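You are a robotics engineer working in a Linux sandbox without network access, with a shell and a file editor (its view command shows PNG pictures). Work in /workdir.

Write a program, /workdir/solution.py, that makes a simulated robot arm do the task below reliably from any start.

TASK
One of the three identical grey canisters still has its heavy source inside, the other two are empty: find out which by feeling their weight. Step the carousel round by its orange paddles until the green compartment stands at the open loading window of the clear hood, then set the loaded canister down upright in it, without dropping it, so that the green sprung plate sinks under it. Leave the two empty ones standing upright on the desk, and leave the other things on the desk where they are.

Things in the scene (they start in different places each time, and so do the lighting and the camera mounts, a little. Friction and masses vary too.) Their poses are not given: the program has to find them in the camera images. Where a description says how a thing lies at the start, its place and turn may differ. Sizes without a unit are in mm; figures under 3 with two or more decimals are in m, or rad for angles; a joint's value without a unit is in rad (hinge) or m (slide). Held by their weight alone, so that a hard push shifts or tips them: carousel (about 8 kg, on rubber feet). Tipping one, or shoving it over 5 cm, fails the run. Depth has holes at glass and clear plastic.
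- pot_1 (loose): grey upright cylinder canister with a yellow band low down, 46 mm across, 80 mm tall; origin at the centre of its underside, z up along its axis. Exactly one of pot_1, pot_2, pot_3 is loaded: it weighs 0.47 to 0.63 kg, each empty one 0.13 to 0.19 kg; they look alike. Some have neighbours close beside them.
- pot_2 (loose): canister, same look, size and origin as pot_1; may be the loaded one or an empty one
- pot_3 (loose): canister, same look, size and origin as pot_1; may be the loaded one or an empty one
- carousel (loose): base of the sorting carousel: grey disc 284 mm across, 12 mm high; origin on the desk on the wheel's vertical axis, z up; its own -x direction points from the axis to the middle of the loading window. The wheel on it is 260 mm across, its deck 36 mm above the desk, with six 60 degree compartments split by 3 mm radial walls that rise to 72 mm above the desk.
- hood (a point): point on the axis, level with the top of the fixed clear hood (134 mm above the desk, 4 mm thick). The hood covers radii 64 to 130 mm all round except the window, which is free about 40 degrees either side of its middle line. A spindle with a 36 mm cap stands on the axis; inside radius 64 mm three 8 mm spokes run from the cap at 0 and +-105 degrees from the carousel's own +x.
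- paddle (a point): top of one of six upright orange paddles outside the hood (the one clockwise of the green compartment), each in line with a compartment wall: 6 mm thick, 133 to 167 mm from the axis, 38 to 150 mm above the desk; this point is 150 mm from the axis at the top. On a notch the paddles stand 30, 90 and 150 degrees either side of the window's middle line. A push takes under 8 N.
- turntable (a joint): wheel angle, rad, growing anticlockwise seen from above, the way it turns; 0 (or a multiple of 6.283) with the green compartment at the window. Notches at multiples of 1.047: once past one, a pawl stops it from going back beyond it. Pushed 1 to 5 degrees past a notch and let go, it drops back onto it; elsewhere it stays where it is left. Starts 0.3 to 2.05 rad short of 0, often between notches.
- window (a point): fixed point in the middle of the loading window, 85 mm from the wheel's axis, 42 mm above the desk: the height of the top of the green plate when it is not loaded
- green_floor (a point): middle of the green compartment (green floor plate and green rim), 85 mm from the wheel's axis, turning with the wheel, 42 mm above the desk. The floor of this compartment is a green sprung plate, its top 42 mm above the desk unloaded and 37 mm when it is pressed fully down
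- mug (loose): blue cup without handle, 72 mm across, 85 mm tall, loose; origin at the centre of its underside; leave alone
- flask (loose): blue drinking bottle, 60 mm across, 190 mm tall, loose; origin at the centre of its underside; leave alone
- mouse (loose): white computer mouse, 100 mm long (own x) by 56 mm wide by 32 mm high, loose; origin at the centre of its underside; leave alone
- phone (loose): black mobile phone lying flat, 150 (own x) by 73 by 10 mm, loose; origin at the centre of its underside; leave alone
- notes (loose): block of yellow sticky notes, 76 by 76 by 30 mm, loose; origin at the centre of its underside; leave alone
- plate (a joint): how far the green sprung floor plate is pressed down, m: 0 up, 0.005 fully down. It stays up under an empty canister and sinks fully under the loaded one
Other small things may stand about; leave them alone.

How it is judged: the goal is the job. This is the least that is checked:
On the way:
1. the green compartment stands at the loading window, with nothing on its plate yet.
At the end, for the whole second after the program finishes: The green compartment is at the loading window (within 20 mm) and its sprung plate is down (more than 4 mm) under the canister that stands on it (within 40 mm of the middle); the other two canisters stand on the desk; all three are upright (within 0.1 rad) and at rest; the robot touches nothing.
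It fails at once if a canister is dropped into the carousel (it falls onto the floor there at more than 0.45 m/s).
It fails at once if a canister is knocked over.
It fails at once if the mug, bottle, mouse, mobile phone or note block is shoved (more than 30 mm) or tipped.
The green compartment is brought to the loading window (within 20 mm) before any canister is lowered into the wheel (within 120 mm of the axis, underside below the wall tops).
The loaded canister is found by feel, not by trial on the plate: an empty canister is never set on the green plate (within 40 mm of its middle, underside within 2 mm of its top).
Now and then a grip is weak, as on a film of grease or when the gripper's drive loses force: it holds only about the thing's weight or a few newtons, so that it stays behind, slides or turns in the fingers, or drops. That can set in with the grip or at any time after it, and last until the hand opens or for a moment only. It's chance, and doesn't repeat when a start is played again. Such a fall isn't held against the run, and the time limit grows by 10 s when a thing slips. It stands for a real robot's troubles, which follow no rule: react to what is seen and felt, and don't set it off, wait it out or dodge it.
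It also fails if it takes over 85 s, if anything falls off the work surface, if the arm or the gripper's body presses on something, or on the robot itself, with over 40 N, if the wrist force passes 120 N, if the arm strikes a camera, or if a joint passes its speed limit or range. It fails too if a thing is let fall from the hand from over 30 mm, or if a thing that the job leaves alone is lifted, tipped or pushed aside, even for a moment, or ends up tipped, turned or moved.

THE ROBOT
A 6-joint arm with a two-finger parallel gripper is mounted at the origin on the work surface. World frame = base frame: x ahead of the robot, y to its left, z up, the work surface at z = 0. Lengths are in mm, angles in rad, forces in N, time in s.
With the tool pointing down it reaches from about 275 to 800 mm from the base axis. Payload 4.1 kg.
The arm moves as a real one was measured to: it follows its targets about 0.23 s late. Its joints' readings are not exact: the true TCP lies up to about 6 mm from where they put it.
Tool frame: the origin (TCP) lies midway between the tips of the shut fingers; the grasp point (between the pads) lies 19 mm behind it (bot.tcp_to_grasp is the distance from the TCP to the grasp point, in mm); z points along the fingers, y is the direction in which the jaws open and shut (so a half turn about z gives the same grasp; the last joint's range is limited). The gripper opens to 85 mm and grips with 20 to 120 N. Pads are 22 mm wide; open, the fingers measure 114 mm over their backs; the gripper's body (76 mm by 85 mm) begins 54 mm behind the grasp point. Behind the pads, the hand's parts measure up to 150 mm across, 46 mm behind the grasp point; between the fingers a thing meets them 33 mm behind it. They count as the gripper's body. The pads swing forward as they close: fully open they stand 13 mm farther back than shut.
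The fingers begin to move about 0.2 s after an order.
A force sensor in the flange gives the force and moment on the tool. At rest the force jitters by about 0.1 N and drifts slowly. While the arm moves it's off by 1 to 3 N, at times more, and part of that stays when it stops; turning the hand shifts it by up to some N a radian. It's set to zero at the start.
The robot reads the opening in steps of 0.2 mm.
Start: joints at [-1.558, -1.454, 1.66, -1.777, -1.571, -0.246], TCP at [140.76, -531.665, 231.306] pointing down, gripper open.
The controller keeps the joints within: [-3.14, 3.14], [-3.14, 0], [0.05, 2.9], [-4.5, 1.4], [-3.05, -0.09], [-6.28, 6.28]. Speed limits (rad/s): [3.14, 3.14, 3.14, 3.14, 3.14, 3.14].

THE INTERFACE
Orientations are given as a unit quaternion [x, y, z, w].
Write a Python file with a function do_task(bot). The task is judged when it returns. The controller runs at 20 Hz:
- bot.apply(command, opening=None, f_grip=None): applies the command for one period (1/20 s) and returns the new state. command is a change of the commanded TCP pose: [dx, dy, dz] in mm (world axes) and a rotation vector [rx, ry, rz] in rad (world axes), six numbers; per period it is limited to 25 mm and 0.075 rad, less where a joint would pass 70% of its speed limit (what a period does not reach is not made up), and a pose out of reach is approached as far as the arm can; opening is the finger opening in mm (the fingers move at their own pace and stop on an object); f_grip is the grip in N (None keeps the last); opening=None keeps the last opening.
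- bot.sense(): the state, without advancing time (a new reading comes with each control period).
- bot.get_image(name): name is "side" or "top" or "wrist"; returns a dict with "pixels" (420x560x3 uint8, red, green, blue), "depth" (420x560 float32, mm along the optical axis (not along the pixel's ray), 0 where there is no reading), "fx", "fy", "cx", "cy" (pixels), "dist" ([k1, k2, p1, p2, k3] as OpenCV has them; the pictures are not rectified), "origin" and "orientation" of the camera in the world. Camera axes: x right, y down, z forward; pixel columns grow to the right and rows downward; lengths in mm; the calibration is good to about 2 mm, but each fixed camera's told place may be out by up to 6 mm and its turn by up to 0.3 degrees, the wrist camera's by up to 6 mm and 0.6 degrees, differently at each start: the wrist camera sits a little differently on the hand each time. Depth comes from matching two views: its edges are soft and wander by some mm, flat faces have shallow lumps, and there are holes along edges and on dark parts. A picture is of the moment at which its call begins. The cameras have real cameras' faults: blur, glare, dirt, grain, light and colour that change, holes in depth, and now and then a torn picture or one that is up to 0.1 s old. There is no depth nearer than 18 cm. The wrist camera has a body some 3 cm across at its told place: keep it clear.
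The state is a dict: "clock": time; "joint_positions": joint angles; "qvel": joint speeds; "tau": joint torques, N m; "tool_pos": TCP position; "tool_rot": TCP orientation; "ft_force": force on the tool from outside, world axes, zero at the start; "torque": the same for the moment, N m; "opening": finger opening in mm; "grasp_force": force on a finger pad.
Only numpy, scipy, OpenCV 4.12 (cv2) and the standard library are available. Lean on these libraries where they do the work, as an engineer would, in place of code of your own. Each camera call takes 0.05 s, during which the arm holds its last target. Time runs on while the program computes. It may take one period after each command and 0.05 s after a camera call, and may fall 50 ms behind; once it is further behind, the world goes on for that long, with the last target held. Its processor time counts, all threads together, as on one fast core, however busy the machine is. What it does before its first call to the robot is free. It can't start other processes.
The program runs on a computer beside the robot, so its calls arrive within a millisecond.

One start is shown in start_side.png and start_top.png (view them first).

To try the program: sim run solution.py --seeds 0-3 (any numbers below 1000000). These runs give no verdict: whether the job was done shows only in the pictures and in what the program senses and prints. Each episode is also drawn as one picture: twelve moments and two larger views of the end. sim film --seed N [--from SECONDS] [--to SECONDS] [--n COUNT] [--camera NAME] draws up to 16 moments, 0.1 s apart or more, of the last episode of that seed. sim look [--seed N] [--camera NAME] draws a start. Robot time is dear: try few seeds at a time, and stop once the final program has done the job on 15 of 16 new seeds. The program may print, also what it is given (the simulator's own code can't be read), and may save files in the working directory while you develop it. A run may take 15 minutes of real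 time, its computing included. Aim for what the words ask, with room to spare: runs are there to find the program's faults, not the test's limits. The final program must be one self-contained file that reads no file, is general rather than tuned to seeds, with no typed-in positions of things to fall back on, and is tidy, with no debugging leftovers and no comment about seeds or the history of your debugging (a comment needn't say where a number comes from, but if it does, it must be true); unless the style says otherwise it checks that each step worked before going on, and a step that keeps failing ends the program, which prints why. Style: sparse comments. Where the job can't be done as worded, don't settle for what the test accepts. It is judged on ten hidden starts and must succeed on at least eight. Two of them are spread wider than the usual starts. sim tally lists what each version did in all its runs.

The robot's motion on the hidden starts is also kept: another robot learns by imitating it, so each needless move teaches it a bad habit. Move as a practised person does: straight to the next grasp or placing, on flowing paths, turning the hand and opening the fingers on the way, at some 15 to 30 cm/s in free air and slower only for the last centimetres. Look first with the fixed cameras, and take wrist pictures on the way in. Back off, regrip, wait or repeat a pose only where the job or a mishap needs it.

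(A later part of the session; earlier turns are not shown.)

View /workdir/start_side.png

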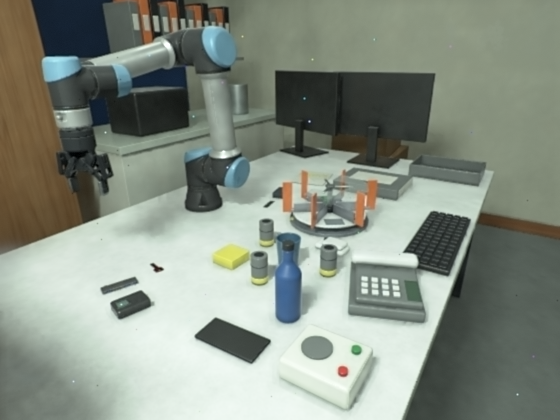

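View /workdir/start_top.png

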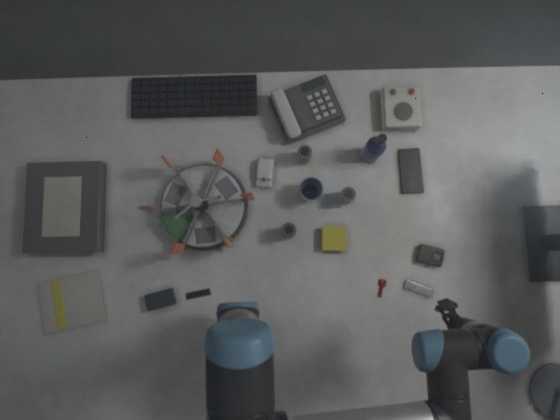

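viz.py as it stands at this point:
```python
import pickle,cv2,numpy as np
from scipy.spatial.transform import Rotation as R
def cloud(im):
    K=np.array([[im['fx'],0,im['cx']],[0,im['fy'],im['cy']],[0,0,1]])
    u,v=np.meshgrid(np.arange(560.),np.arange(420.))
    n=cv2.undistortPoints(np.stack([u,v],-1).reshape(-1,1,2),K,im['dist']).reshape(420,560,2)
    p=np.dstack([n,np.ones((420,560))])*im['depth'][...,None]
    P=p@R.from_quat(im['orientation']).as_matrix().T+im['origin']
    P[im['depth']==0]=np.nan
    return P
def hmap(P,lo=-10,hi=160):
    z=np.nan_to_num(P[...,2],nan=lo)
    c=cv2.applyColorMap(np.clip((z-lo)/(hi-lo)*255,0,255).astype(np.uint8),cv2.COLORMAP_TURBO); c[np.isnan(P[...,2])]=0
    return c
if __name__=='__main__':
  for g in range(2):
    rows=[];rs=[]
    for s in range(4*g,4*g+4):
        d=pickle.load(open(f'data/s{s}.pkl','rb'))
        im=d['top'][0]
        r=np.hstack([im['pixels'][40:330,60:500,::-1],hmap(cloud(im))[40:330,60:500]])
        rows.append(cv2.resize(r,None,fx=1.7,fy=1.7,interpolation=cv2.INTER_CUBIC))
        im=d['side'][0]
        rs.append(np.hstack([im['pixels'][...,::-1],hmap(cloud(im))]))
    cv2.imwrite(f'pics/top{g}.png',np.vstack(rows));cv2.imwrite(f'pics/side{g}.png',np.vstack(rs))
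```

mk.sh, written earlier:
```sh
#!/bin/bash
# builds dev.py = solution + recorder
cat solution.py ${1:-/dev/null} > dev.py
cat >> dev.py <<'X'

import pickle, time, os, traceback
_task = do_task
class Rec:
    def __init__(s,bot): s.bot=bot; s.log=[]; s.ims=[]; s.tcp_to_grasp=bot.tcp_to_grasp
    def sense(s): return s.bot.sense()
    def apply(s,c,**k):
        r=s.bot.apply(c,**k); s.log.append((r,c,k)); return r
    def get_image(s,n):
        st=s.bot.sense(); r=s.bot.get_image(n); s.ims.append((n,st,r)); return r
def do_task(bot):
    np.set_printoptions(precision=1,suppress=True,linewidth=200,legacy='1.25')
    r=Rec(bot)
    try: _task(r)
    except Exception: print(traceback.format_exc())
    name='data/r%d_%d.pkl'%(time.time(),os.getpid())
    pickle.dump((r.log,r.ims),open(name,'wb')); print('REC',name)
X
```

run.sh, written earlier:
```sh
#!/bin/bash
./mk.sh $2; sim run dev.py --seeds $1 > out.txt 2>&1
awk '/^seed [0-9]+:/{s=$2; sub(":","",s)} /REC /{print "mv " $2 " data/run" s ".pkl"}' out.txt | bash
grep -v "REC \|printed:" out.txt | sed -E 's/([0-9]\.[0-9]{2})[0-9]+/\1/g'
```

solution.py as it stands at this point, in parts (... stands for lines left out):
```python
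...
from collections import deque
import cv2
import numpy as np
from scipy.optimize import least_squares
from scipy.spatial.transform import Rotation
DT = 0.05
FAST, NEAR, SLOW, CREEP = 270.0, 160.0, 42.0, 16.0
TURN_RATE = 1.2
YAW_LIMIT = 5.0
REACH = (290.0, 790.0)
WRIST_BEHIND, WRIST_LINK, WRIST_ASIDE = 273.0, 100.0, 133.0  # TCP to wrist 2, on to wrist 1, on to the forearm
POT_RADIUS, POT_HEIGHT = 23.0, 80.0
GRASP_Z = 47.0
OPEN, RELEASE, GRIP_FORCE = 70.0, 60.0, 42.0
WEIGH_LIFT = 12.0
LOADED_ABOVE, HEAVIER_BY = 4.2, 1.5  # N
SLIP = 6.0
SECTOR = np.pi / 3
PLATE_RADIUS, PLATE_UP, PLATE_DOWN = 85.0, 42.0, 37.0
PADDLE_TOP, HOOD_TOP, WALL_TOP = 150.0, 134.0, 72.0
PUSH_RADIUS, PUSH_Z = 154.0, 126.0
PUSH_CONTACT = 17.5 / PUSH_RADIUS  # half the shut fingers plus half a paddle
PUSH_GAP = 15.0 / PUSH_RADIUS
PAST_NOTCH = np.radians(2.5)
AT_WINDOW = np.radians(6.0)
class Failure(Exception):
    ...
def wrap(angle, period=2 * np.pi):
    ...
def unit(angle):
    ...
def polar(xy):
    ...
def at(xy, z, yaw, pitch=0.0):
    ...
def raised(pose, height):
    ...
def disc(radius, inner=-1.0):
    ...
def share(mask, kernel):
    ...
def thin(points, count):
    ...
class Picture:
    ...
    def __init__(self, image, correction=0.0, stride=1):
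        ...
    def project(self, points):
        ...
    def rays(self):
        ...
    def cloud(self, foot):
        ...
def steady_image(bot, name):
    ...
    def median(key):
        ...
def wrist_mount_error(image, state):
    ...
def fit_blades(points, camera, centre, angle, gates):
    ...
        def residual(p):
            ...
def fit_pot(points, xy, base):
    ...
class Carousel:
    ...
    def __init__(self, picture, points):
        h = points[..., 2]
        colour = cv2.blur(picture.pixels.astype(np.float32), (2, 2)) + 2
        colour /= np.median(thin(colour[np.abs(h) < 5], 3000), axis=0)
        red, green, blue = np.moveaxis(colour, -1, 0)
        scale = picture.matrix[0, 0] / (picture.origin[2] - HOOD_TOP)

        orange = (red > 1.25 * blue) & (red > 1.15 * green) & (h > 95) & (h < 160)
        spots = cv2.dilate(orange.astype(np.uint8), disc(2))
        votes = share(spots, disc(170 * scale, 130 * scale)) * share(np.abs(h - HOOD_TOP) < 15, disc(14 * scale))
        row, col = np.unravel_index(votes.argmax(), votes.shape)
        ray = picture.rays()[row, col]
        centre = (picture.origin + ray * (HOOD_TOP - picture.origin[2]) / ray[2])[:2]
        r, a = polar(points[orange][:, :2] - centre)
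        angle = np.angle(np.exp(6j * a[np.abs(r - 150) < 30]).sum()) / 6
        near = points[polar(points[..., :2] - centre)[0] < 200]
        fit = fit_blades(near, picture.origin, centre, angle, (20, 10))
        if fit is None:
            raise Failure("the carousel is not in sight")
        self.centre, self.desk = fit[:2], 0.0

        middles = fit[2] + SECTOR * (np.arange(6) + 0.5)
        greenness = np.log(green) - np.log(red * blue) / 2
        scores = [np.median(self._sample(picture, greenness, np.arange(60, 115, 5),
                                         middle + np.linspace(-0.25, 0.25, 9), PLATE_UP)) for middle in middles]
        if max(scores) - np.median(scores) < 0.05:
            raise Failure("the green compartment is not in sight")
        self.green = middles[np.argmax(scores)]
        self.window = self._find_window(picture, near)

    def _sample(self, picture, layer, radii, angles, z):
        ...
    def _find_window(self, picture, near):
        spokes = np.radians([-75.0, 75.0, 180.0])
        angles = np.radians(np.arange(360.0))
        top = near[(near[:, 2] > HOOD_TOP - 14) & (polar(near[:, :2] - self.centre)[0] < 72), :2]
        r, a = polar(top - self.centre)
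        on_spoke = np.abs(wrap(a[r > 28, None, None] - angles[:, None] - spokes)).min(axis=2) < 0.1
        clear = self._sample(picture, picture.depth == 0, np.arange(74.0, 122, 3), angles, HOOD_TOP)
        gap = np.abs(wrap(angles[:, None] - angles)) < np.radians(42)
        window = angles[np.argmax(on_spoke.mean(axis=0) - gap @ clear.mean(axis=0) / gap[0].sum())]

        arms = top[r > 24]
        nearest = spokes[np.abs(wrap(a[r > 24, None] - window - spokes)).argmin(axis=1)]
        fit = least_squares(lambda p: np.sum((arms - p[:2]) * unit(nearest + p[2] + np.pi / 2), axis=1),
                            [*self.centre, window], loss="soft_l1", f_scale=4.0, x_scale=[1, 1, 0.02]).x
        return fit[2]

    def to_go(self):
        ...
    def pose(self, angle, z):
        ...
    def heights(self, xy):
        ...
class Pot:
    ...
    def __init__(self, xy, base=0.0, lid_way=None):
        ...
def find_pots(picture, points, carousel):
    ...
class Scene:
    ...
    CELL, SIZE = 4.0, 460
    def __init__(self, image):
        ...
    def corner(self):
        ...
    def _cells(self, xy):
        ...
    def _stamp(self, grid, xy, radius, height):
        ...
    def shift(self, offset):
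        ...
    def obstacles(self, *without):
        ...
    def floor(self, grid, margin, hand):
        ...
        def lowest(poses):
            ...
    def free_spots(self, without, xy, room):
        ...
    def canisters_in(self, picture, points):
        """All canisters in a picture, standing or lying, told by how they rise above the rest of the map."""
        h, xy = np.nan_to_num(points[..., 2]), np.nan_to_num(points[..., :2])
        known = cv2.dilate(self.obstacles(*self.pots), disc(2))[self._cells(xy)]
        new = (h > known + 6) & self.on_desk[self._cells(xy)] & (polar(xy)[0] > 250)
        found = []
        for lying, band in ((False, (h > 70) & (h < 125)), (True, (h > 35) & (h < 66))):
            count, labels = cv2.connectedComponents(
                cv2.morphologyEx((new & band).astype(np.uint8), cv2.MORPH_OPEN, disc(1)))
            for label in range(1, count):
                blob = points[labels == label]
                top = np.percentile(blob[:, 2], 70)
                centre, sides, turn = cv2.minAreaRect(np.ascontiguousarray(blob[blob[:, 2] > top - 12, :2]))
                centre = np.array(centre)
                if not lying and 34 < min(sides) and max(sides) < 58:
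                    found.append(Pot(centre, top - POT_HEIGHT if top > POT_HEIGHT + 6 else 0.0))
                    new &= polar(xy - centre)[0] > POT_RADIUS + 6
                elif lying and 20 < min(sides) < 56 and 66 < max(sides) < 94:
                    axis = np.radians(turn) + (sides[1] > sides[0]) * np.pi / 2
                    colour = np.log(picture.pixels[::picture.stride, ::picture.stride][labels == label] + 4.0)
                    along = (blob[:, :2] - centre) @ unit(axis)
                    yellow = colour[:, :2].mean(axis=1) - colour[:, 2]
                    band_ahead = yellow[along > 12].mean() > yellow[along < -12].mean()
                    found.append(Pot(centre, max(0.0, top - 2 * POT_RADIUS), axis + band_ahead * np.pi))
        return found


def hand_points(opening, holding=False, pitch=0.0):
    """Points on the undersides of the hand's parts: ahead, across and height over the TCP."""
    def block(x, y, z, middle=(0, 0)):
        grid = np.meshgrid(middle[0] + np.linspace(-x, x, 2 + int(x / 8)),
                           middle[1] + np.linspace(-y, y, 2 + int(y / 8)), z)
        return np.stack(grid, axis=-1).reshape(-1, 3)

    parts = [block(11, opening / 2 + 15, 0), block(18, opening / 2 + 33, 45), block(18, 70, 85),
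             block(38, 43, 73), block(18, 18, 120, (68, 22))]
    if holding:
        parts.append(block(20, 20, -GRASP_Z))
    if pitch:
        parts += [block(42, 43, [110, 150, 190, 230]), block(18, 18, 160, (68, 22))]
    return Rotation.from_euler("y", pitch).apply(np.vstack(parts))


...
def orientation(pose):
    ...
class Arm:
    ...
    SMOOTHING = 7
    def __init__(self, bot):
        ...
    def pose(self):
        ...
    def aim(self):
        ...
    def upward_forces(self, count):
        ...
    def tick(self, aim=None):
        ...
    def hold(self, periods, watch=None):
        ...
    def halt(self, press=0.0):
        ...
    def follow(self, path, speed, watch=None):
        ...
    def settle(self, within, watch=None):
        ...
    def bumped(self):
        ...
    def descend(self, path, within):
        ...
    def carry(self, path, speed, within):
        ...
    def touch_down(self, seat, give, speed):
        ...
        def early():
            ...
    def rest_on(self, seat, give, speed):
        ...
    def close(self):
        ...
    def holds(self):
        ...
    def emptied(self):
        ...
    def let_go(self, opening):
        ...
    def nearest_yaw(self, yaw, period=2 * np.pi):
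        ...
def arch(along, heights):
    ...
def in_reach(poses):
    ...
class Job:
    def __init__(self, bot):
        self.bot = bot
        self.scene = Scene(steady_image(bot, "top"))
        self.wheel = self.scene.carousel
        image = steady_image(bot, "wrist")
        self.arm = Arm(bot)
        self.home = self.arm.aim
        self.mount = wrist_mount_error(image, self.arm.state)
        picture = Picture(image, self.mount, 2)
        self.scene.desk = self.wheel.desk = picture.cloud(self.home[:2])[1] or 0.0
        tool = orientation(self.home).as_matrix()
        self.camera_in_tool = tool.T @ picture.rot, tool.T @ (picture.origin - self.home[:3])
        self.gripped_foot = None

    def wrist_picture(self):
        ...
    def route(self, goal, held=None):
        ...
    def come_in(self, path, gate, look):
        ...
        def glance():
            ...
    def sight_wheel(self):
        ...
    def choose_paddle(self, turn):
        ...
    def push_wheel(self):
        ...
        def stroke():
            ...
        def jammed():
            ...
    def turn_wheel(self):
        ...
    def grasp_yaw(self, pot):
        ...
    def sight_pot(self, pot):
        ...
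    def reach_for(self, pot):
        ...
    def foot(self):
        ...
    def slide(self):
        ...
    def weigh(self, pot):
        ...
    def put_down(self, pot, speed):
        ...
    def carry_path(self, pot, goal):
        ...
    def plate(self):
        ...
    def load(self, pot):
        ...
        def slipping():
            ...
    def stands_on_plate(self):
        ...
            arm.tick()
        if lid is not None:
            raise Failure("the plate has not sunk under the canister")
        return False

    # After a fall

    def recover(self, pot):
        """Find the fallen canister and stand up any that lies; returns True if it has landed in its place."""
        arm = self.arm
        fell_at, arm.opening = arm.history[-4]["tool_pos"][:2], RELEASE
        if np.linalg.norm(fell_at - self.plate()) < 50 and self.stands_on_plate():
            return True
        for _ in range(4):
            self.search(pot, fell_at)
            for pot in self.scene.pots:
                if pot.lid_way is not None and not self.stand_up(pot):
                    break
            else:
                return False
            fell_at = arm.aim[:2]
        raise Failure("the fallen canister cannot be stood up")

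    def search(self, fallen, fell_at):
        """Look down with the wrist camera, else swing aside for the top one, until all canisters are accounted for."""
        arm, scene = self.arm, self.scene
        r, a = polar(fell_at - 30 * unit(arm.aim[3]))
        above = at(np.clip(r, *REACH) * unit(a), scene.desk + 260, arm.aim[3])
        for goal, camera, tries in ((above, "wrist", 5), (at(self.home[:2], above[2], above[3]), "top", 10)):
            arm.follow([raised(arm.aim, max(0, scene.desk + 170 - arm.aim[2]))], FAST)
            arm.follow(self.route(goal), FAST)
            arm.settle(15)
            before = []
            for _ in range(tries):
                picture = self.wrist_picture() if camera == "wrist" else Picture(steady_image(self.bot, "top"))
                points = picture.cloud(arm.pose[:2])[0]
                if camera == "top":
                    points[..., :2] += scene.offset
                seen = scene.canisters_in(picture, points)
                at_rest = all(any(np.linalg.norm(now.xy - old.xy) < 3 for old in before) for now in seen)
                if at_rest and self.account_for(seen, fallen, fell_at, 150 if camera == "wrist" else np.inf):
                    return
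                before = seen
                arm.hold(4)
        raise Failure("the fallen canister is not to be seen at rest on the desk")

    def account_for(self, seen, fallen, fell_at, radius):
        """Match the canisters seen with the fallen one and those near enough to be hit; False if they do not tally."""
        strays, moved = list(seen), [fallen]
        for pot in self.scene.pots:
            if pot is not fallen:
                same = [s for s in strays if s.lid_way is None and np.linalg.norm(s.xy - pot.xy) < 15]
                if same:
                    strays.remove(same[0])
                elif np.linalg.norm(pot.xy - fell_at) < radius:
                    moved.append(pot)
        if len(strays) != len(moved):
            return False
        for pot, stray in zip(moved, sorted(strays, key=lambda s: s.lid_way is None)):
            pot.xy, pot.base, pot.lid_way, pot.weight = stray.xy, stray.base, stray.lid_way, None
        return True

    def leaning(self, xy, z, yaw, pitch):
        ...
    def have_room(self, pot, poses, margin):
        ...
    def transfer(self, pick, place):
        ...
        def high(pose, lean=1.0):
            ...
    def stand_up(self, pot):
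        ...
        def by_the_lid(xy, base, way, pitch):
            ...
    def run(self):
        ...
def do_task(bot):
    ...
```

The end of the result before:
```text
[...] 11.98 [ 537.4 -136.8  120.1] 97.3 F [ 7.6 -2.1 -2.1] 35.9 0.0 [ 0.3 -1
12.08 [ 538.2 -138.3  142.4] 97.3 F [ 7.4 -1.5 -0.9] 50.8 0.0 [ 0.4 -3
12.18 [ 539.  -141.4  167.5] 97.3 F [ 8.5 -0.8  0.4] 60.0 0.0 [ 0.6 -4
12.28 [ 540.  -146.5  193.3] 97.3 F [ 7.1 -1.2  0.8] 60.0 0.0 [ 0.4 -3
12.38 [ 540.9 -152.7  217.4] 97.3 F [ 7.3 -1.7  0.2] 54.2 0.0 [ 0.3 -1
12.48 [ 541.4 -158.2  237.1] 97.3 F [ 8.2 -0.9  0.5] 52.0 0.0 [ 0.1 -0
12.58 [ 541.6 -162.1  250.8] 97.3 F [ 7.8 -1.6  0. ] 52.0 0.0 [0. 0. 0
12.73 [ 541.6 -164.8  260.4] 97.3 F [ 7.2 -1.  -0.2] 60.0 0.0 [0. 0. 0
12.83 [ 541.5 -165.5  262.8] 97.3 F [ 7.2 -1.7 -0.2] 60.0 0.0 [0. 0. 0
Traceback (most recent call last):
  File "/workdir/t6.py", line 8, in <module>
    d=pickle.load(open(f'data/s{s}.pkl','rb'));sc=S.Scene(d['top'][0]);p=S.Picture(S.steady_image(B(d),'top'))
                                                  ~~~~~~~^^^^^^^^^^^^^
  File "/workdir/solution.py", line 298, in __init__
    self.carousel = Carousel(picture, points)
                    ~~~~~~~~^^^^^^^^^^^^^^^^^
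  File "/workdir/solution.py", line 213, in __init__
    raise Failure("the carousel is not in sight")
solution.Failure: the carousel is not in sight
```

```bash
cd /workdir; cat > t7.py <<'E'
import pickle,numpy as np,types,cv2
import solution as S
np.set_printoptions(precision=1,suppress=True,linewidth=200)
class B:
    def __init__(s,d): s.d=d;s.i=0
    def get_image(s,n): s.i+=1; return s.d[n][s.i%3]
for s in range(32):
    d=pickle.load(open(f'data/s{s}.pkl','rb'));im=S.steady_image(B(d),'top');sc=S.Scene(im);p=S.Picture(im);o=[]
    for i in range(3):
        try: c=S.Scene(d['top'][i]).carousel; o.append((round(np.linalg.norm(c.centre-sc.carousel.centre),1).item(),round(np.degrees(c.window-sc.carousel.window),1).item()))
        except S.Failure as e:
            o.append(str(e)); cv2.imwrite('pics/t.png',np.hstack([x['pixels'][60:330,60:400,::-1] for x in d['top']]))
    P=p.cloud(np.zeros(2))[0]
    col=cv2.blur(p.pixels.astype(np.float32),(2,2))+2;col/=np.median(col[abs(P[...,2])<5],axis=0)
    r,a=S.polar(P[...,:2]-sc.carousel.centre);k=(P[...,2]>95)&(P[...,2]<160)&(abs(r-150)<20)
    org=(col[...,0]>1.25*col[...,2])&(col[...,0]>1.15*col[...,1])
    seen=sc.canisters_in(p,P)
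    true=[q.xy.copy() for q in sc.pots]; sc.pots[0].xy=true[0]+300; sc.pots[1].xy=true[1]+40
    ok=S.Job.account_for(types.SimpleNamespace(scene=sc),seen,sc.pots[0],true[0],np.inf)
    print(s,o,k.sum(),(k&org).sum(),len(seen),ok and all(min(np.linalg.norm(q.xy-t) for q in sc.pots)<6 for t in true))
E
python3 t7.py
```

View /workdir/pics/t.png

```text
0 [(0.5, 0.7), (0.6, 0.4), (0.2, -0.8)] 351 272 3 True
1 [(2.0, -0.0), (0.7, 0.1), (0.4, 0.2)] 330 300 2 False
2 [(0.5, -0.2), (0.2, 0.2), (0.1, 0.3)] 340 290 3 True
3 [(0.2, -0.7), (0.5, 0.2), (0.1, 0.3)] 316 288 3 True
4 [(0.3, -0.1), (0.8, -0.0), (0.3, -0.4)] 301 275 2 False
5 [(0.4, -0.1), (0.3, -0.3), (0.3, -0.3)] 317 291 3 True
6 [(0.3, -0.6), (0.5, -0.0), (0.4, 0.3)] 321 295 3 True
7 [(0.2, 0.2), (0.3, -0.7), (0.6, -0.2)] 320 269 3 True
8 [(0.4, 0.1), (0.2, -0.3), (0.5, -0.2)] 301 283 3 True
9 [(0.4, -0.5), (0.4, 0.7), (0.4, 0.8)] 357 321 3 True
10 [(0.4, -0.7), (0.2, 0.7), (0.0, -1.0)] 298 272 3 True
11 [(0.3, 1.0), (0.6, 0.3), (0.3, 0.1)] 277 205 3 True
12 [(0.7, -1.1), (0.1, 0.3), (0.8, 0.2)] 351 336 3 True
13 [(0.4, 0.3), (0.6, -0.9), (0.3, -0.4)] 275 154 3 True
14 [(0.4, -0.2), (0.5, 0.3), (0.5, -0.6)] 331 308 3 True
15 [(0.5, -0.3), (0.2, -0.0), (0.3, 0.1)] 319 297 3 True
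16 [(0.4, 1.0), (0.4, -0.6), (0.5, -0.7)] 268 254 3 True
17 [(0.6, -0.2), (0.5, 0.1), (0.6, -0.0)] 336 305 3 True
18 [(0.5, -0.0), (0.3, 1.0), (0.2, -0.2)] 274 249 3 True
19 [(0.1, -0.1), (0.5, -0.7), (0.3, 0.6)] 330 318 3 True
20 [(0.1, 0.3), (0.5, 0.5), (0.3, -0.1)] 305 286 3 True
21 [(0.4, 0.1), (0.7, -0.1), (0.5, -0.1)] 349 301 3 True
22 ['the carousel is not in sight', (0.4, -0.1), (0.3, 0.4)] 324 265 3 True
23 [(0.5, -0.1), (0.2, 0.6), (0.5, 0.3)] 329 247 3 True
24 [(0.3, -0.0), (0.1, -0.3), (0.4, 0.4)] 353 316 3 True
25 [(0.6, 0.9), (0.2, 0.3), (0.1, -0.0)] 333 300 3 True
26 [(0.3, 0.4), (0.2, 0.8), (0.3, 0.2)] 364 341 3 True
27 [(0.4, -0.2), (0.3, -0.9), (0.4, 0.0)] 312 289 3 True
28 [(0.2, 0.3), (0.2, 0.2), (0.6, -0.3)] 312 288 3 True
29 [(0.2, -0.0), (0.5, 0.4), (0.5, -0.9)] 323 274 2 False
30 [(0.6, 0.8), (0.1, -0.1), (0.4, 0.0)] 344 318 3 True
31 [(0.4, -0.0), (0.4, -0.0), (0.3, 0.6)] 301 288 3 True
```

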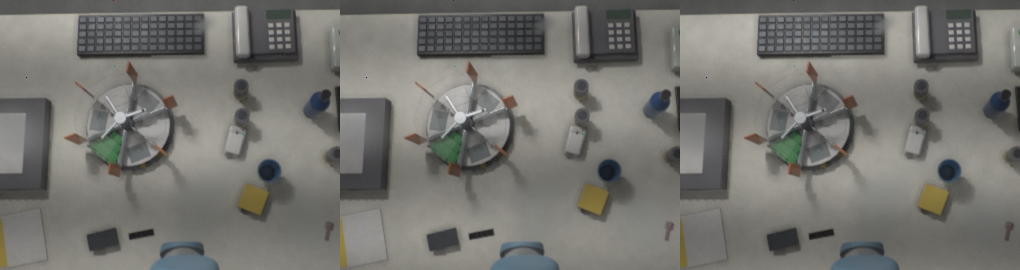

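```bash
cd /workdir; cat > t8.py <<'E'
from viz import *
import solution as S
d=pickle.load(open('data/s22.pkl','rb'))
a=np.hstack([cv2.resize(hmap(cloud(x))[110:250,110:250],None,fx=3,fy=3,interpolation=0) for x in d['top']])
b=[]
for s in (1,4,29):
    d=pickle.load(open(f'data/s{s}.pkl','rb'));sc=S.Scene(d['top'][0]);p=S.Picture(d['top'][1]);P=p.cloud(np.zeros(2))[0]
    h,xy=np.nan_to_num(P[...,2]),np.nan_to_num(P[...,:2]);known=cv2.dilate(sc.obstacles(*sc.pots),S.disc(2))[sc._cells(xy)]
    c=hmap(P)//2;c[(h>known+6)&(h>70)&(h<125)]=255;b.append(cv2.resize(c[110:250,270:410],None,fx=3,fy=3,interpolation=0))
cv2.imwrite('pics/t.png',np.vstack([a,np.hstack(b)]))
E
python3 t8.py
```

View /workdir/pics/t.png

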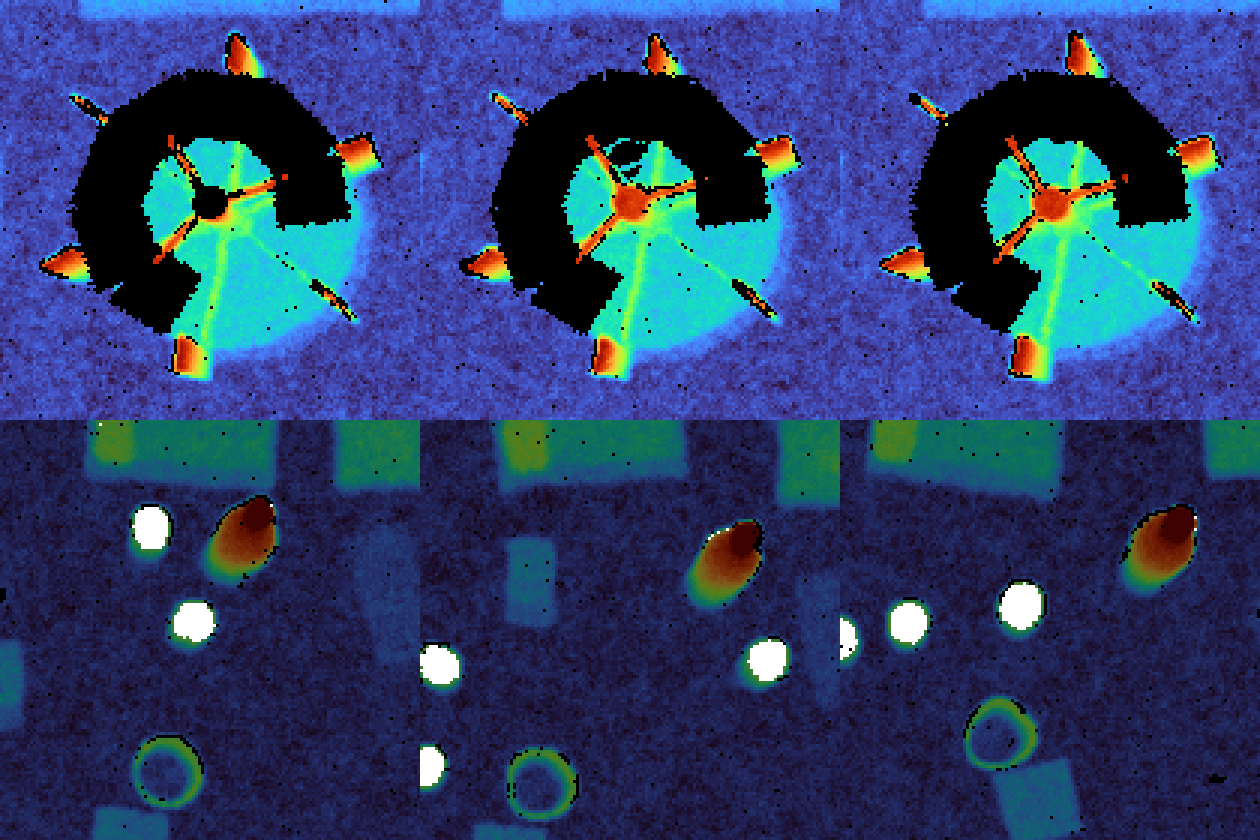

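```bash
cd /workdir; python3 - <<'E'
s=open('solution.py').read()
def rep(a,b):
    global s
    assert a in s,a
    s=s.replace(a,b)
rep("""        spots = cv2.dilate(orange.astype(np.uint8), disc(2))
        votes = share(spots, disc(170 * scale, 130 * scale)) * share(np.abs(h - HOOD_TOP) < 15, disc(14 * scale))
""","""        spots = cv2.dilate(orange.astype(np.uint8), disc(2))
        votes = share(spots, disc(170 * scale, 130 * scale))
""")
a=s.index("        spokes = np.radians([-75");b=s.index("    def to_go")
s=s[:a]+'''        """From the gap in the hood, which gives no depth, and from the spokes unless glare hides them."""
        angles = np.radians(np.arange(360.0))
        hood = self._sample(picture, picture.depth == 0, np.arange(74.0, 122, 3), angles, HOOD_TOP).mean(axis=0)
        gap = np.abs(wrap(angles[:, None] - angles)) < np.radians(45)
        window = angles[np.argmin(gap @ hood)]
        across = np.radians(np.arange(30.0, 60.0))
        sides = [np.interp(window + way * across, angles, hood, period=2 * np.pi).sum() for way in (-1, 1)]
        window += np.radians(sides[0] - sides[1]) / 2

        r, a = polar(near[:, :2] - self.centre)
        spokes = np.radians([-75.0, 75.0, 180.0])
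        off = np.abs(wrap(a[:, None] - window - spokes))
        on_spoke = (near[:, 2] > HOOD_TOP - 14) & (r > 24) & (r < 72) & (off.min(axis=1) < 0.45)
        arms, which = near[on_spoke, :2], off[on_spoke].argmin(axis=1)
        if np.bincount(which, minlength=3).min() < 12:
            return window
        fit = least_squares(lambda p: np.sum((arms - p[:2]) * unit(spokes[which] + p[2] + np.pi / 2), axis=1),
                            [*self.centre, window], loss="soft_l1", f_scale=4.0, x_scale=[1, 1, 0.02]).x
        self.dbg = window, fit[2], np.bincount(which)  # DBG
        return (window + fit[2]) / 2 if abs(window - fit[2]) < 0.05 else fit[2]

'''+s[b:]
rep("34 < min(sides) and max(sides) < 58","32 < min(sides) and max(sides) < 64")
rep("""        self.scene = Scene(steady_image(bot, "top"))
""","""        self.scene = survey(bot)
""")
rep("def hand_points(",'''def survey(bot):
    for _ in range(3):
        try:
            return Scene(steady_image(bot, "top"))
        except Failure as reason:
            print(f"Looking again: {reason}.")
    return Scene(steady_image(bot, "top"))


def hand_points(''')
open('solution.py','w').write(s)
E
python3 t7.py | awk '/False|not in/'; cat > t9.py <<'E'
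import pickle,numpy as np
import solution as S
np.set_printoptions(precision=1,suppress=True,linewidth=200)
class B:
    def __init__(s,d): s.d=d;s.i=0
    def get_image(s,n): s.i+=1; return s.d[n][s.i%3]
truth={0:161.1-.22,1:224.4+1.75,2:175.68+.21,3:188.54-.21,4:191.27+1.26,5:194.56+.3,16:192.77+.09,18:188.32+.56,8:224.55-.8,29:206.55+.15,31:182.77-.49}
D=[]
for s in range(32):
    d=pickle.load(open(f'data/s{s}.pkl','rb'));c=S.Scene(S.steady_image(B(d),'top')).carousel
    w,f,n=c.dbg;D.append(np.degrees(w-f))
    if s in truth: print(s,np.degrees([w,f,c.window])-truth[s],n)
    for im in d['top']: D.append(np.degrees(np.subtract(*S.Scene(im).carousel.dbg[:2])))
print(np.mean(D),np.std(D),np.abs(D).max())
E
python3 t9.py
```

```text
1 [(2.0, -0.4), (0.7, 0.3), (0.4, -0.2)] 330 300 2 False
0 [0.4 0.3 0.3] [22 18 28]
Traceback (most recent call last):
  File "/workdir/t9.py", line 13, in <module>
    for im in d['top']: D.append(np.degrees(np.subtract(*S.Scene(im).carousel.dbg[:2])))
                                                         ^^^^^^^^^^^^^^^^^^^^^^^^
AttributeError: 'Carousel' object has no attribute 'dbg'
```

```bash
cd /workdir; sed -i 's/minlength=3).min() < 12/minlength=3).min() < 8/' solution.py; sed -i "s/    for im in d\['top'\]: D.append.*//; s/    w,f,n=c.dbg;/    w,f,n=getattr(c,'dbg',(c.window,c.window,'hood only'));/" t9.py; python3 t9.py
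```

```text
0 [0.4 0.3 0.3] [22 18 28]
1 [-1.6 -1.8 -1.7] [28 22  9]
2 [ 0.8 -0.4  0.2] [29 21 25]
3 [-0.3  0.4  0. ] [21 24 19]
4 [-0.7 -1.2 -1. ] [22 19 13]
5 [ 0.5 -0.3  0.1] [31 19 33]
8 [0.2 0.6 0.4] [22 21 24]
16 [ 0.5 -0.1  0.2] [24 29 21]
18 [ 0.4 -0.6 -0.1] [28 18 24]
29 [-0.2 -0.2 -0.2] [24 24 30]
31 [0.5 0.7 0.6] [27 19 30]
0.4959183058436873 0.6947484839956767 1.9245300681385054
```

```bash
cd /workdir; python3 - <<'E'
s=open('solution.py').read()
s=''.join(l for l in s.splitlines(True) if '# DBG' not in l)
def rep(a,b):
    global s
    assert a in s,a
    s=s.replace(a,b)
rep(', fell_at, 150 if camera == "wrist" else np.inf)',', fell_at)')
rep("fallen, fell_at, radius):","fallen, fell_at):")
rep("fell_at) < radius:","fell_at) < 150:")
rep("def recover(self, pot):","def recover(self, fallen):")
rep("""            self.search(pot, fell_at)
            for pot in self.scene.pots:
                if pot.lid_way is not None and not self.stand_up(pot):
                    break
            else:
                return False
""","""            self.search(fallen, fell_at)
            lying = [pot for pot in self.scene.pots if pot.lid_way is not None]
            fallen = next((pot for pot in lying if not self.stand_up(pot)), None)
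            if fallen is None:
                return False
""")
open('solution.py','w').write(s)
E
awk 'length>120{print NR}' solution.py; grep -n "#" solution.py; md5sum solution.py; sim run solution.py --seeds 300-307 | grep -v "printed:" | tee f1.txt
```

```text
18:WRIST_BEHIND, WRIST_LINK, WRIST_ASIDE = 273.0, 100.0, 133.0  # TCP to wrist 2, on to wrist 1, on to the forearm
24:LOADED_ABOVE, HEAVIER_BY = 4.2, 1.5  # N
31:PUSH_CONTACT = 17.5 / PUSH_RADIUS  # half the shut fingers plus half a paddle
75:# ---------------------------------------------------------------- pictures
190:# ---------------------------------------------------------------- scene
321:        # Things too flat to show in depth are told by their dark colour.
325:        # The bottle's neck hides part of its body, so it is filled in as a full cylinder.
432:# ---------------------------------------------------------------- motion
600:# ---------------------------------------------------------------- the job
644:    # The wheel
692:        # Gently onto the paddle and over each notch, where the pawl would otherwise kick the wheel.
716:    # Gripping and weighing
807:    # Loading
822:        # Neighbours may stand within millimetres, so the way begins straight up.
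875:    # After a fall
4fc5c9878b16d244d896fed1d53b9de1  solution.py
seed 300: ran (16.07 s, 0.07 s of it while the program computed)
  peaks (forces smoothed over 0.04 s; joint_speed as a share of its limit): {'wrist_N': 8.22, 'joint_speed': 0.54}
    The green compartment is at the window, 0.1 degrees off.
    The canister at (456, -146) weighs 7.5 N.
    The loaded canister stands on the sunken green plate.
seed 301: ran (16.1 s, 0.1 s of it while the program computed)
  peaks (forces smoothed over 0.04 s; joint_speed as a share of its limit): {'wrist_N': 7.55, 'joint_speed': 0.49}
    The green compartment is at the window, 0.1 degrees off.
    The canister at (623, -223) weighs 6.1 N.
    The loaded canister stands on the sunken green plate.
seed 302: ran (22.01 s, 0.06 s of it while the program computed)
  peaks (forces smoothed over 0.04 s; joint_speed as a share of its limit): {'wrist_N': 12.64, 'joint_speed': 0.53}
    The green compartment is at the window, 0.3 degrees off.
    The canister at (613, -119) weighs 2.0 N.
    The canister at (502, -184) weighs 5.7 N.
    The loaded canister stands on the sunken green plate.
seed 303: ran (20.47 s, 0.07 s of it while the program computed)
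  peaks (forces smoothed over 0.04 s; joint_speed as a share of its limit): {'wrist_N': 8.54, 'joint_speed': 0.6}
    The green compartment is at the window, 0.3 degrees off.
    The canister at (424, -147) weighs 3.0 N.
    The canister at (371, -256) weighs 6.1 N.
    The loaded canister stands on the sunken green plate.
seed 304: ran (18.59 s, 0.09 s of it while the program computed)
  peaks (forces smoothed over 0.04 s; joint_speed as a share of its limit): {'wrist_N': 9.79, 'joint_speed': 0.57}
    The green compartment is at the window, 0.2 degrees off.
    The canister at (421, -249) weighs 5.5 N.
    The loaded canister stands on the sunken green plate.
seed 305: ran (25.41 s, 0.06 s of it while the program computed)
  peaks (forces smoothed over 0.04 s; joint_speed as a share of its limit): {'wrist_N': 10.15, 'joint_speed': 0.48}
    The green compartment is at the window, -0.3 degrees off.
    The grip has slipped: gripping afresh.
    The canister at (691, -98) weighs 2.0 N.
    The canister at (437, -105) weighs 5.7 N.
    The loaded canister stands on the sunken green plate.
seed 306: ran (20.9 s)
  peaks (forces smoothed over 0.04 s; joint_speed as a share of its limit): {'wrist_N': 9.11, 'joint_speed': 0.26}
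    The green compartment is at the window, 0.5 degrees off.
    The canister at (449, -102) weighs 2.1 N.
    The canister at (515, -314) weighs 5.8 N.
    The loaded canister stands on the sunken green plate.
seed 307: ran (17.75 s)
  peaks (forces smoothed over 0.04 s; joint_speed as a share of its limit): {'wrist_N': 10.19, 'joint_speed': 0.49}
    The green compartment is at the window, -0.1 degrees off.
    The canister at (632, -136) weighs 6.5 N.
    The loaded canister stands on the sunken green plate.
seed 300 drawn, picture: /workdir/pics/film_91_300.png
seed 301 drawn, picture: /workdir/pics/film_91_301.png
seed 302 drawn, picture: /workdir/pics/film_91_302.png
seed 303 drawn, picture: /workdir/pics/film_91_303.png
seed 304 drawn, picture: /workdir/pics/film_91_304.png
seed 305 drawn, picture: /workdir/pics/film_91_305.png
seed 306 drawn, picture: /workdir/pics/film_91_306.png
seed 307 drawn, picture: /workdir/pics/film_91_307.png
8 run
```

```bash
cd /workdir; sim run solution.py --seeds 308-315 | grep -v "printed:\|drawn"; python3 - <<'E'
import cv2,numpy as np,glob
for n,a in enumerate((300,308)):
    T=[cv2.imread(glob.glob(f'pics/film_*_{s}.png')[0])[675:] for s in range(a,a+8)]
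    cv2.imwrite(f'pics/ends{n}.png',cv2.resize(np.vstack([np.hstack(T[i:i+2]) for i in range(0,8,2)]),None,fx=.75,fy=.75,interpolation=cv2.INTER_AREA))
E
```

View /workdir/pics/ends0.png

View /workdir/pics/ends1.png

```text
seed 308: ran (31.84 s, 0.09 s of it while the program computed)
  peaks (forces smoothed over 0.04 s; joint_speed as a share of its limit): {'wrist_N': 12.7, 'joint_speed': 0.43}
    The green compartment is at the window, -0.1 degrees off.
    The canister at (491, -61) weighs 2.1 N.
    The grip has slipped: gripping afresh.
    The canister at (573, -259) weighs 1.5 N.
    The canister at (417, -467) weighs 6.4 N.
    The loaded canister stands on the sunken green plate.
seed 309: ran (31.39 s, 0.09 s of it while the program computed)
  peaks (forces smoothed over 0.04 s; joint_speed as a share of its limit): {'wrist_N': 11.11, 'joint_speed': 0.48}
    The green compartment is at the window, 0.3 degrees off.
    The grip has slipped: gripping afresh.
    The canister at (500, -79) weighs 2.1 N.
    The canister at (652, -210) weighs 3.1 N.
    The canister at (502, -397) weighs 6.2 N.
    The loaded canister stands on the sunken green plate.
seed 310: ran (20.3 s, 0.1 s of it while the program computed)
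  peaks (forces smoothed over 0.04 s; joint_speed as a share of its limit): {'wrist_N': 8.73, 'joint_speed': 0.57}
    The green compartment is at the window, 0.5 degrees off.
    The canister at (541, -7) weighs 2.3 N.
    The canister at (518, -129) weighs 6.1 N.
    The loaded canister stands on the sunken green plate.
seed 311: ran (18.04 s, 0.09 s of it while the program computed)
  peaks (forces smoothed over 0.04 s; joint_speed as a share of its limit): {'wrist_N': 9.99, 'joint_speed': 0.54}
    The green compartment is at the window, 0.1 degrees off.
    The canister at (538, -115) weighs 6.4 N.
    The loaded canister stands on the sunken green plate.
seed 312: ran (27.14 s, 0.09 s of it while the program computed)
  peaks (forces smoothed over 0.04 s; joint_speed as a share of its limit): {'wrist_N': 11.33, 'joint_speed': 0.36}
    The green compartment is at the window, -0.3 degrees off.
    The canister at (512, -175) weighs 2.8 N.
    The canister at (569, -242) weighs 2.3 N.
    The canister at (377, -309) weighs 6.5 N.
    The loaded canister stands on the sunken green plate.
seed 313: ran (27.28 s, 0.08 s of it while the program computed)
  peaks (forces smoothed over 0.04 s; joint_speed as a share of its limit): {'wrist_N': 10.61, 'joint_speed': 0.46}
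    The green compartment is at the window, 0.1 degrees off.
    The canister at (514, -139) weighs 2.5 N.
    The canister at (656, -231) weighs 2.3 N.
    The canister at (392, -422) weighs 5.7 N.
    The loaded canister stands on the sunken green plate.
seed 314: ran (18.67 s, 0.07 s of it while the program computed)
  peaks (forces smoothed over 0.04 s; joint_speed as a share of its limit): {'wrist_N': 11.88, 'joint_speed': 0.55}
    The green compartment is at the window, 0.0 degrees off.
    The canister at (438, -155) weighs 5.4 N.
    The loaded canister stands on the sunken green plate.
seed 315: ran (15.09 s, 0.09 s of it while the program computed)
  peaks (forces smoothed over 0.04 s; joint_speed as a share of its limit): {'wrist_N': 6.9, 'joint_speed': 0.27}
    The green compartment is at the window, -0.6 degrees off.
    The canister at (525, -39) weighs 6.0 N.
    The loaded canister stands on the sunken green plate.
8 run
```

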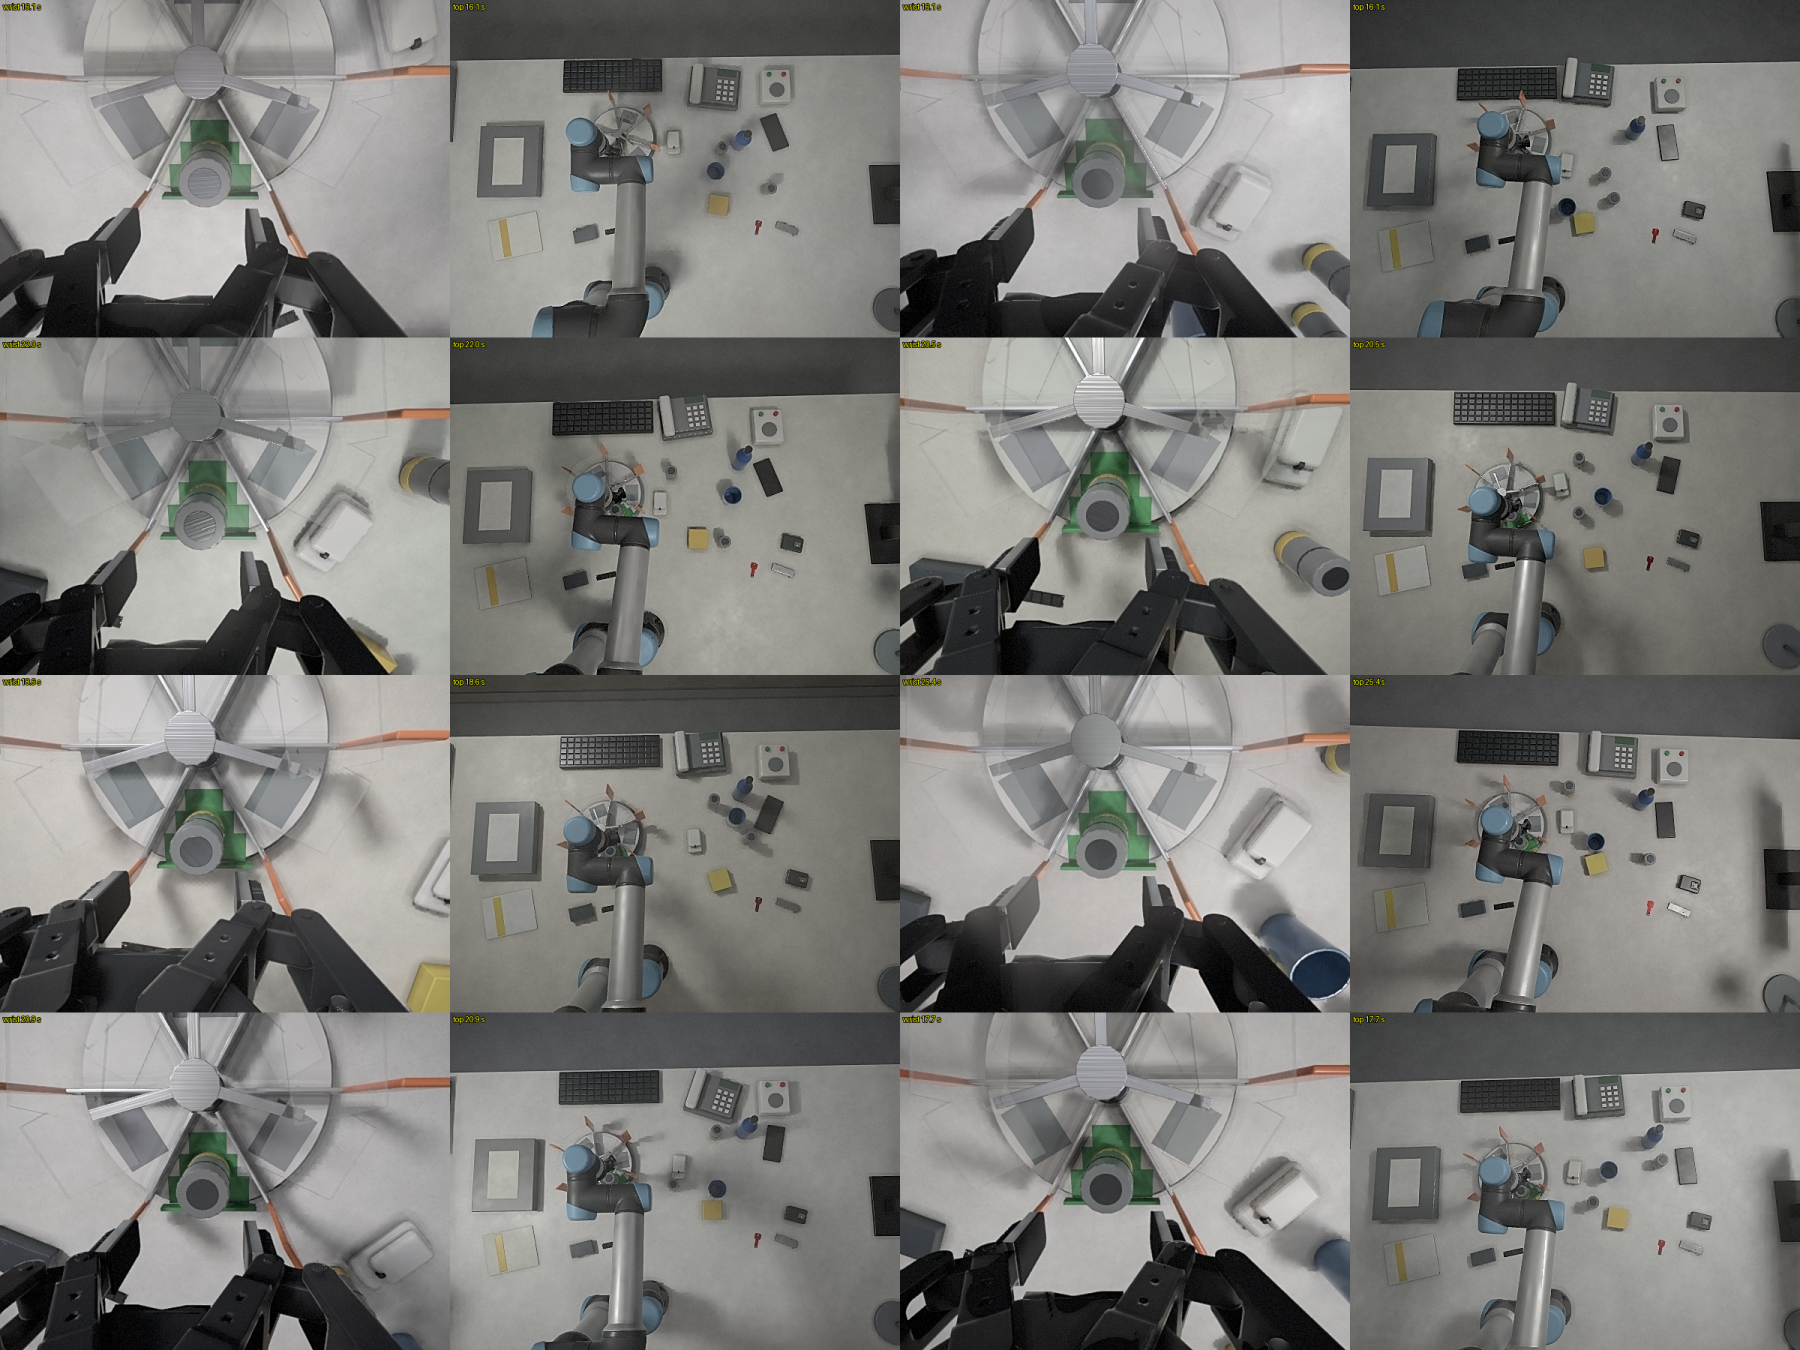

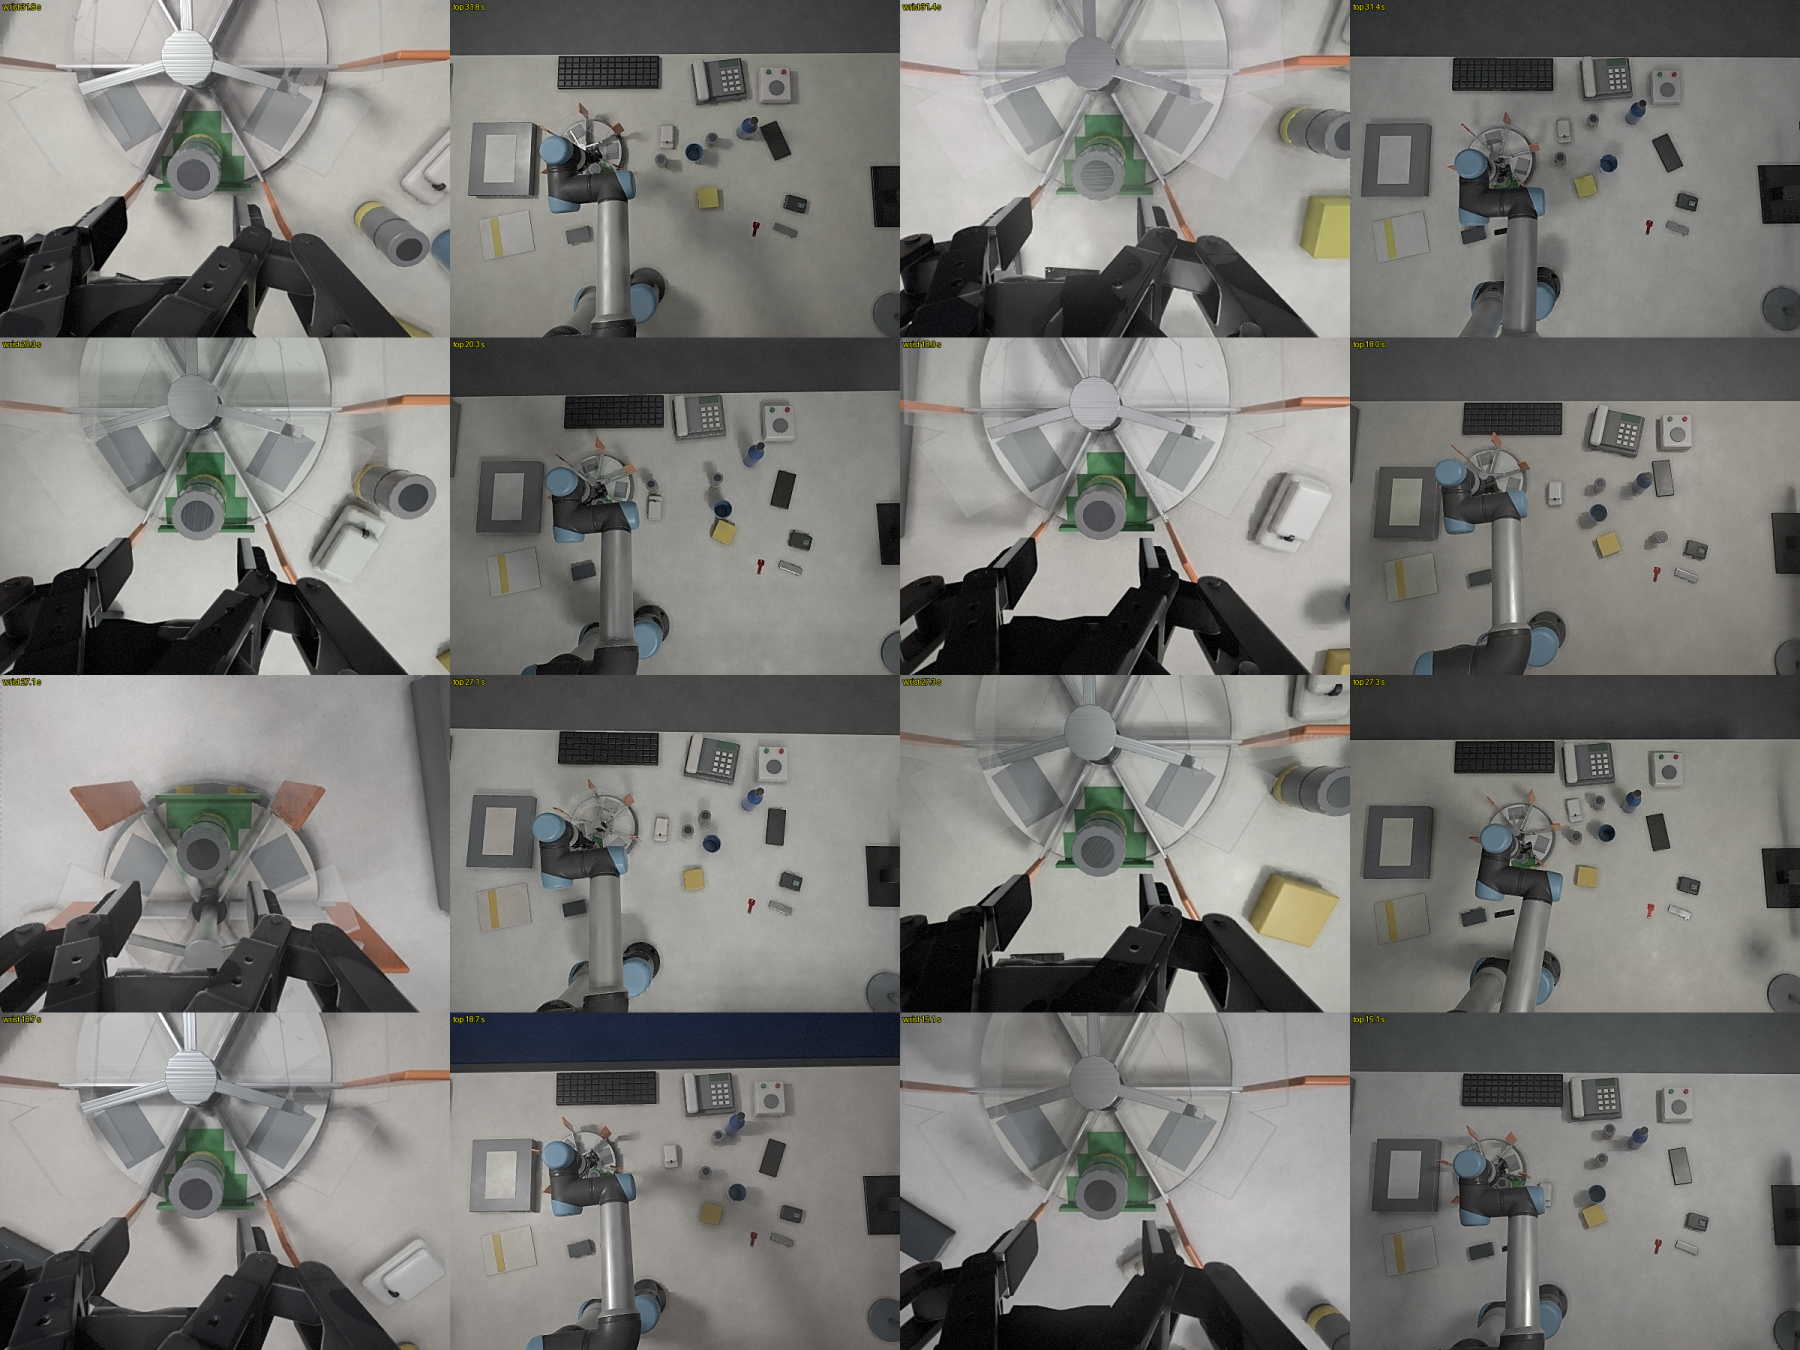

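```bash
cd /workdir; ./run.sh 18 inj_drop.py; md5sum solution.py; sim tally solution.py | tail -8; mkdir -p dev; mv a1.py audit.py both.py dbg.py debug_version.py dev.py ex1.py f1.txt grab.py inj_*.py lg.py mk.sh out.txt run.sh t?.py v?.py viz.py wi.py dev/; rm -rf data __pycache__; ls; grep -c "open(\|seed\|DBG" solution.py
```

```text
seed 18: ran (44.35 s, 0.15 s of it while the program computed)
  peaks (forces smoothed over 0.04 s; joint_speed as a share of its limit): {'wrist_N': 17.65, 'joint_speed': 0.46}
    The green compartment is at the window, -0.0 degrees off.
    The canister at (506, -49) weighs 5.7 N.
    The canister is slipping: setting it down to grip it afresh.
    The canister has fallen: looking for it.
    The canister at (291, 63) weighs 5.3 N.
    The loaded canister stands on the sunken green plate.
seed 18 drawn, picture: /workdir/pics/film_100_18.png
1 run
4fc5c9878b16d244d896fed1d53b9de1  solution.py
version 13, solution.py: 8 runs, on seeds 100-107; peak wrist force 30 N, highest fall 0 mm, largest shift of a thing to be left alone 0 mm
version 14, dev.py: 3 runs, on seeds 102-104; peak wrist force 14 N, highest fall 0 mm, largest shift of a thing to be left alone 0 mm
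version 15, dev.py: 3 runs, on seeds 9,13,104; peak wrist force 12 N, highest fall 0 mm, largest shift of a thing to be left alone 0 mm
version 16, dev.py: 2 runs, on seeds 9,13; peak wrist force 70 N, highest fall 55 mm, largest shift of a thing to be left alone 5 mm
version 17, solution.py: 8 runs, on seeds 200-207; peak wrist force 12 N, highest fall 0 mm, largest shift of a thing to be left alone 0 mm
version 18, dev.py: 3 runs, on seeds 8-9,18; peak wrist force 41 N, highest fall 70 mm, largest shift of a thing to be left alone 0 mm
version 19, solution.py as it stands: 16 runs, on seeds 300-315; peak wrist force 13 N, highest fall 0 mm, largest shift of a thing to be left alone 0 mm
version 20, dev.py: 1 runs, on seeds 18; peak wrist force 18 N, highest fall 70 mm, largest shift of a thing to be left alone 0 mm
dev
pics
solution.py
start_side.png
start_top.png
0
```

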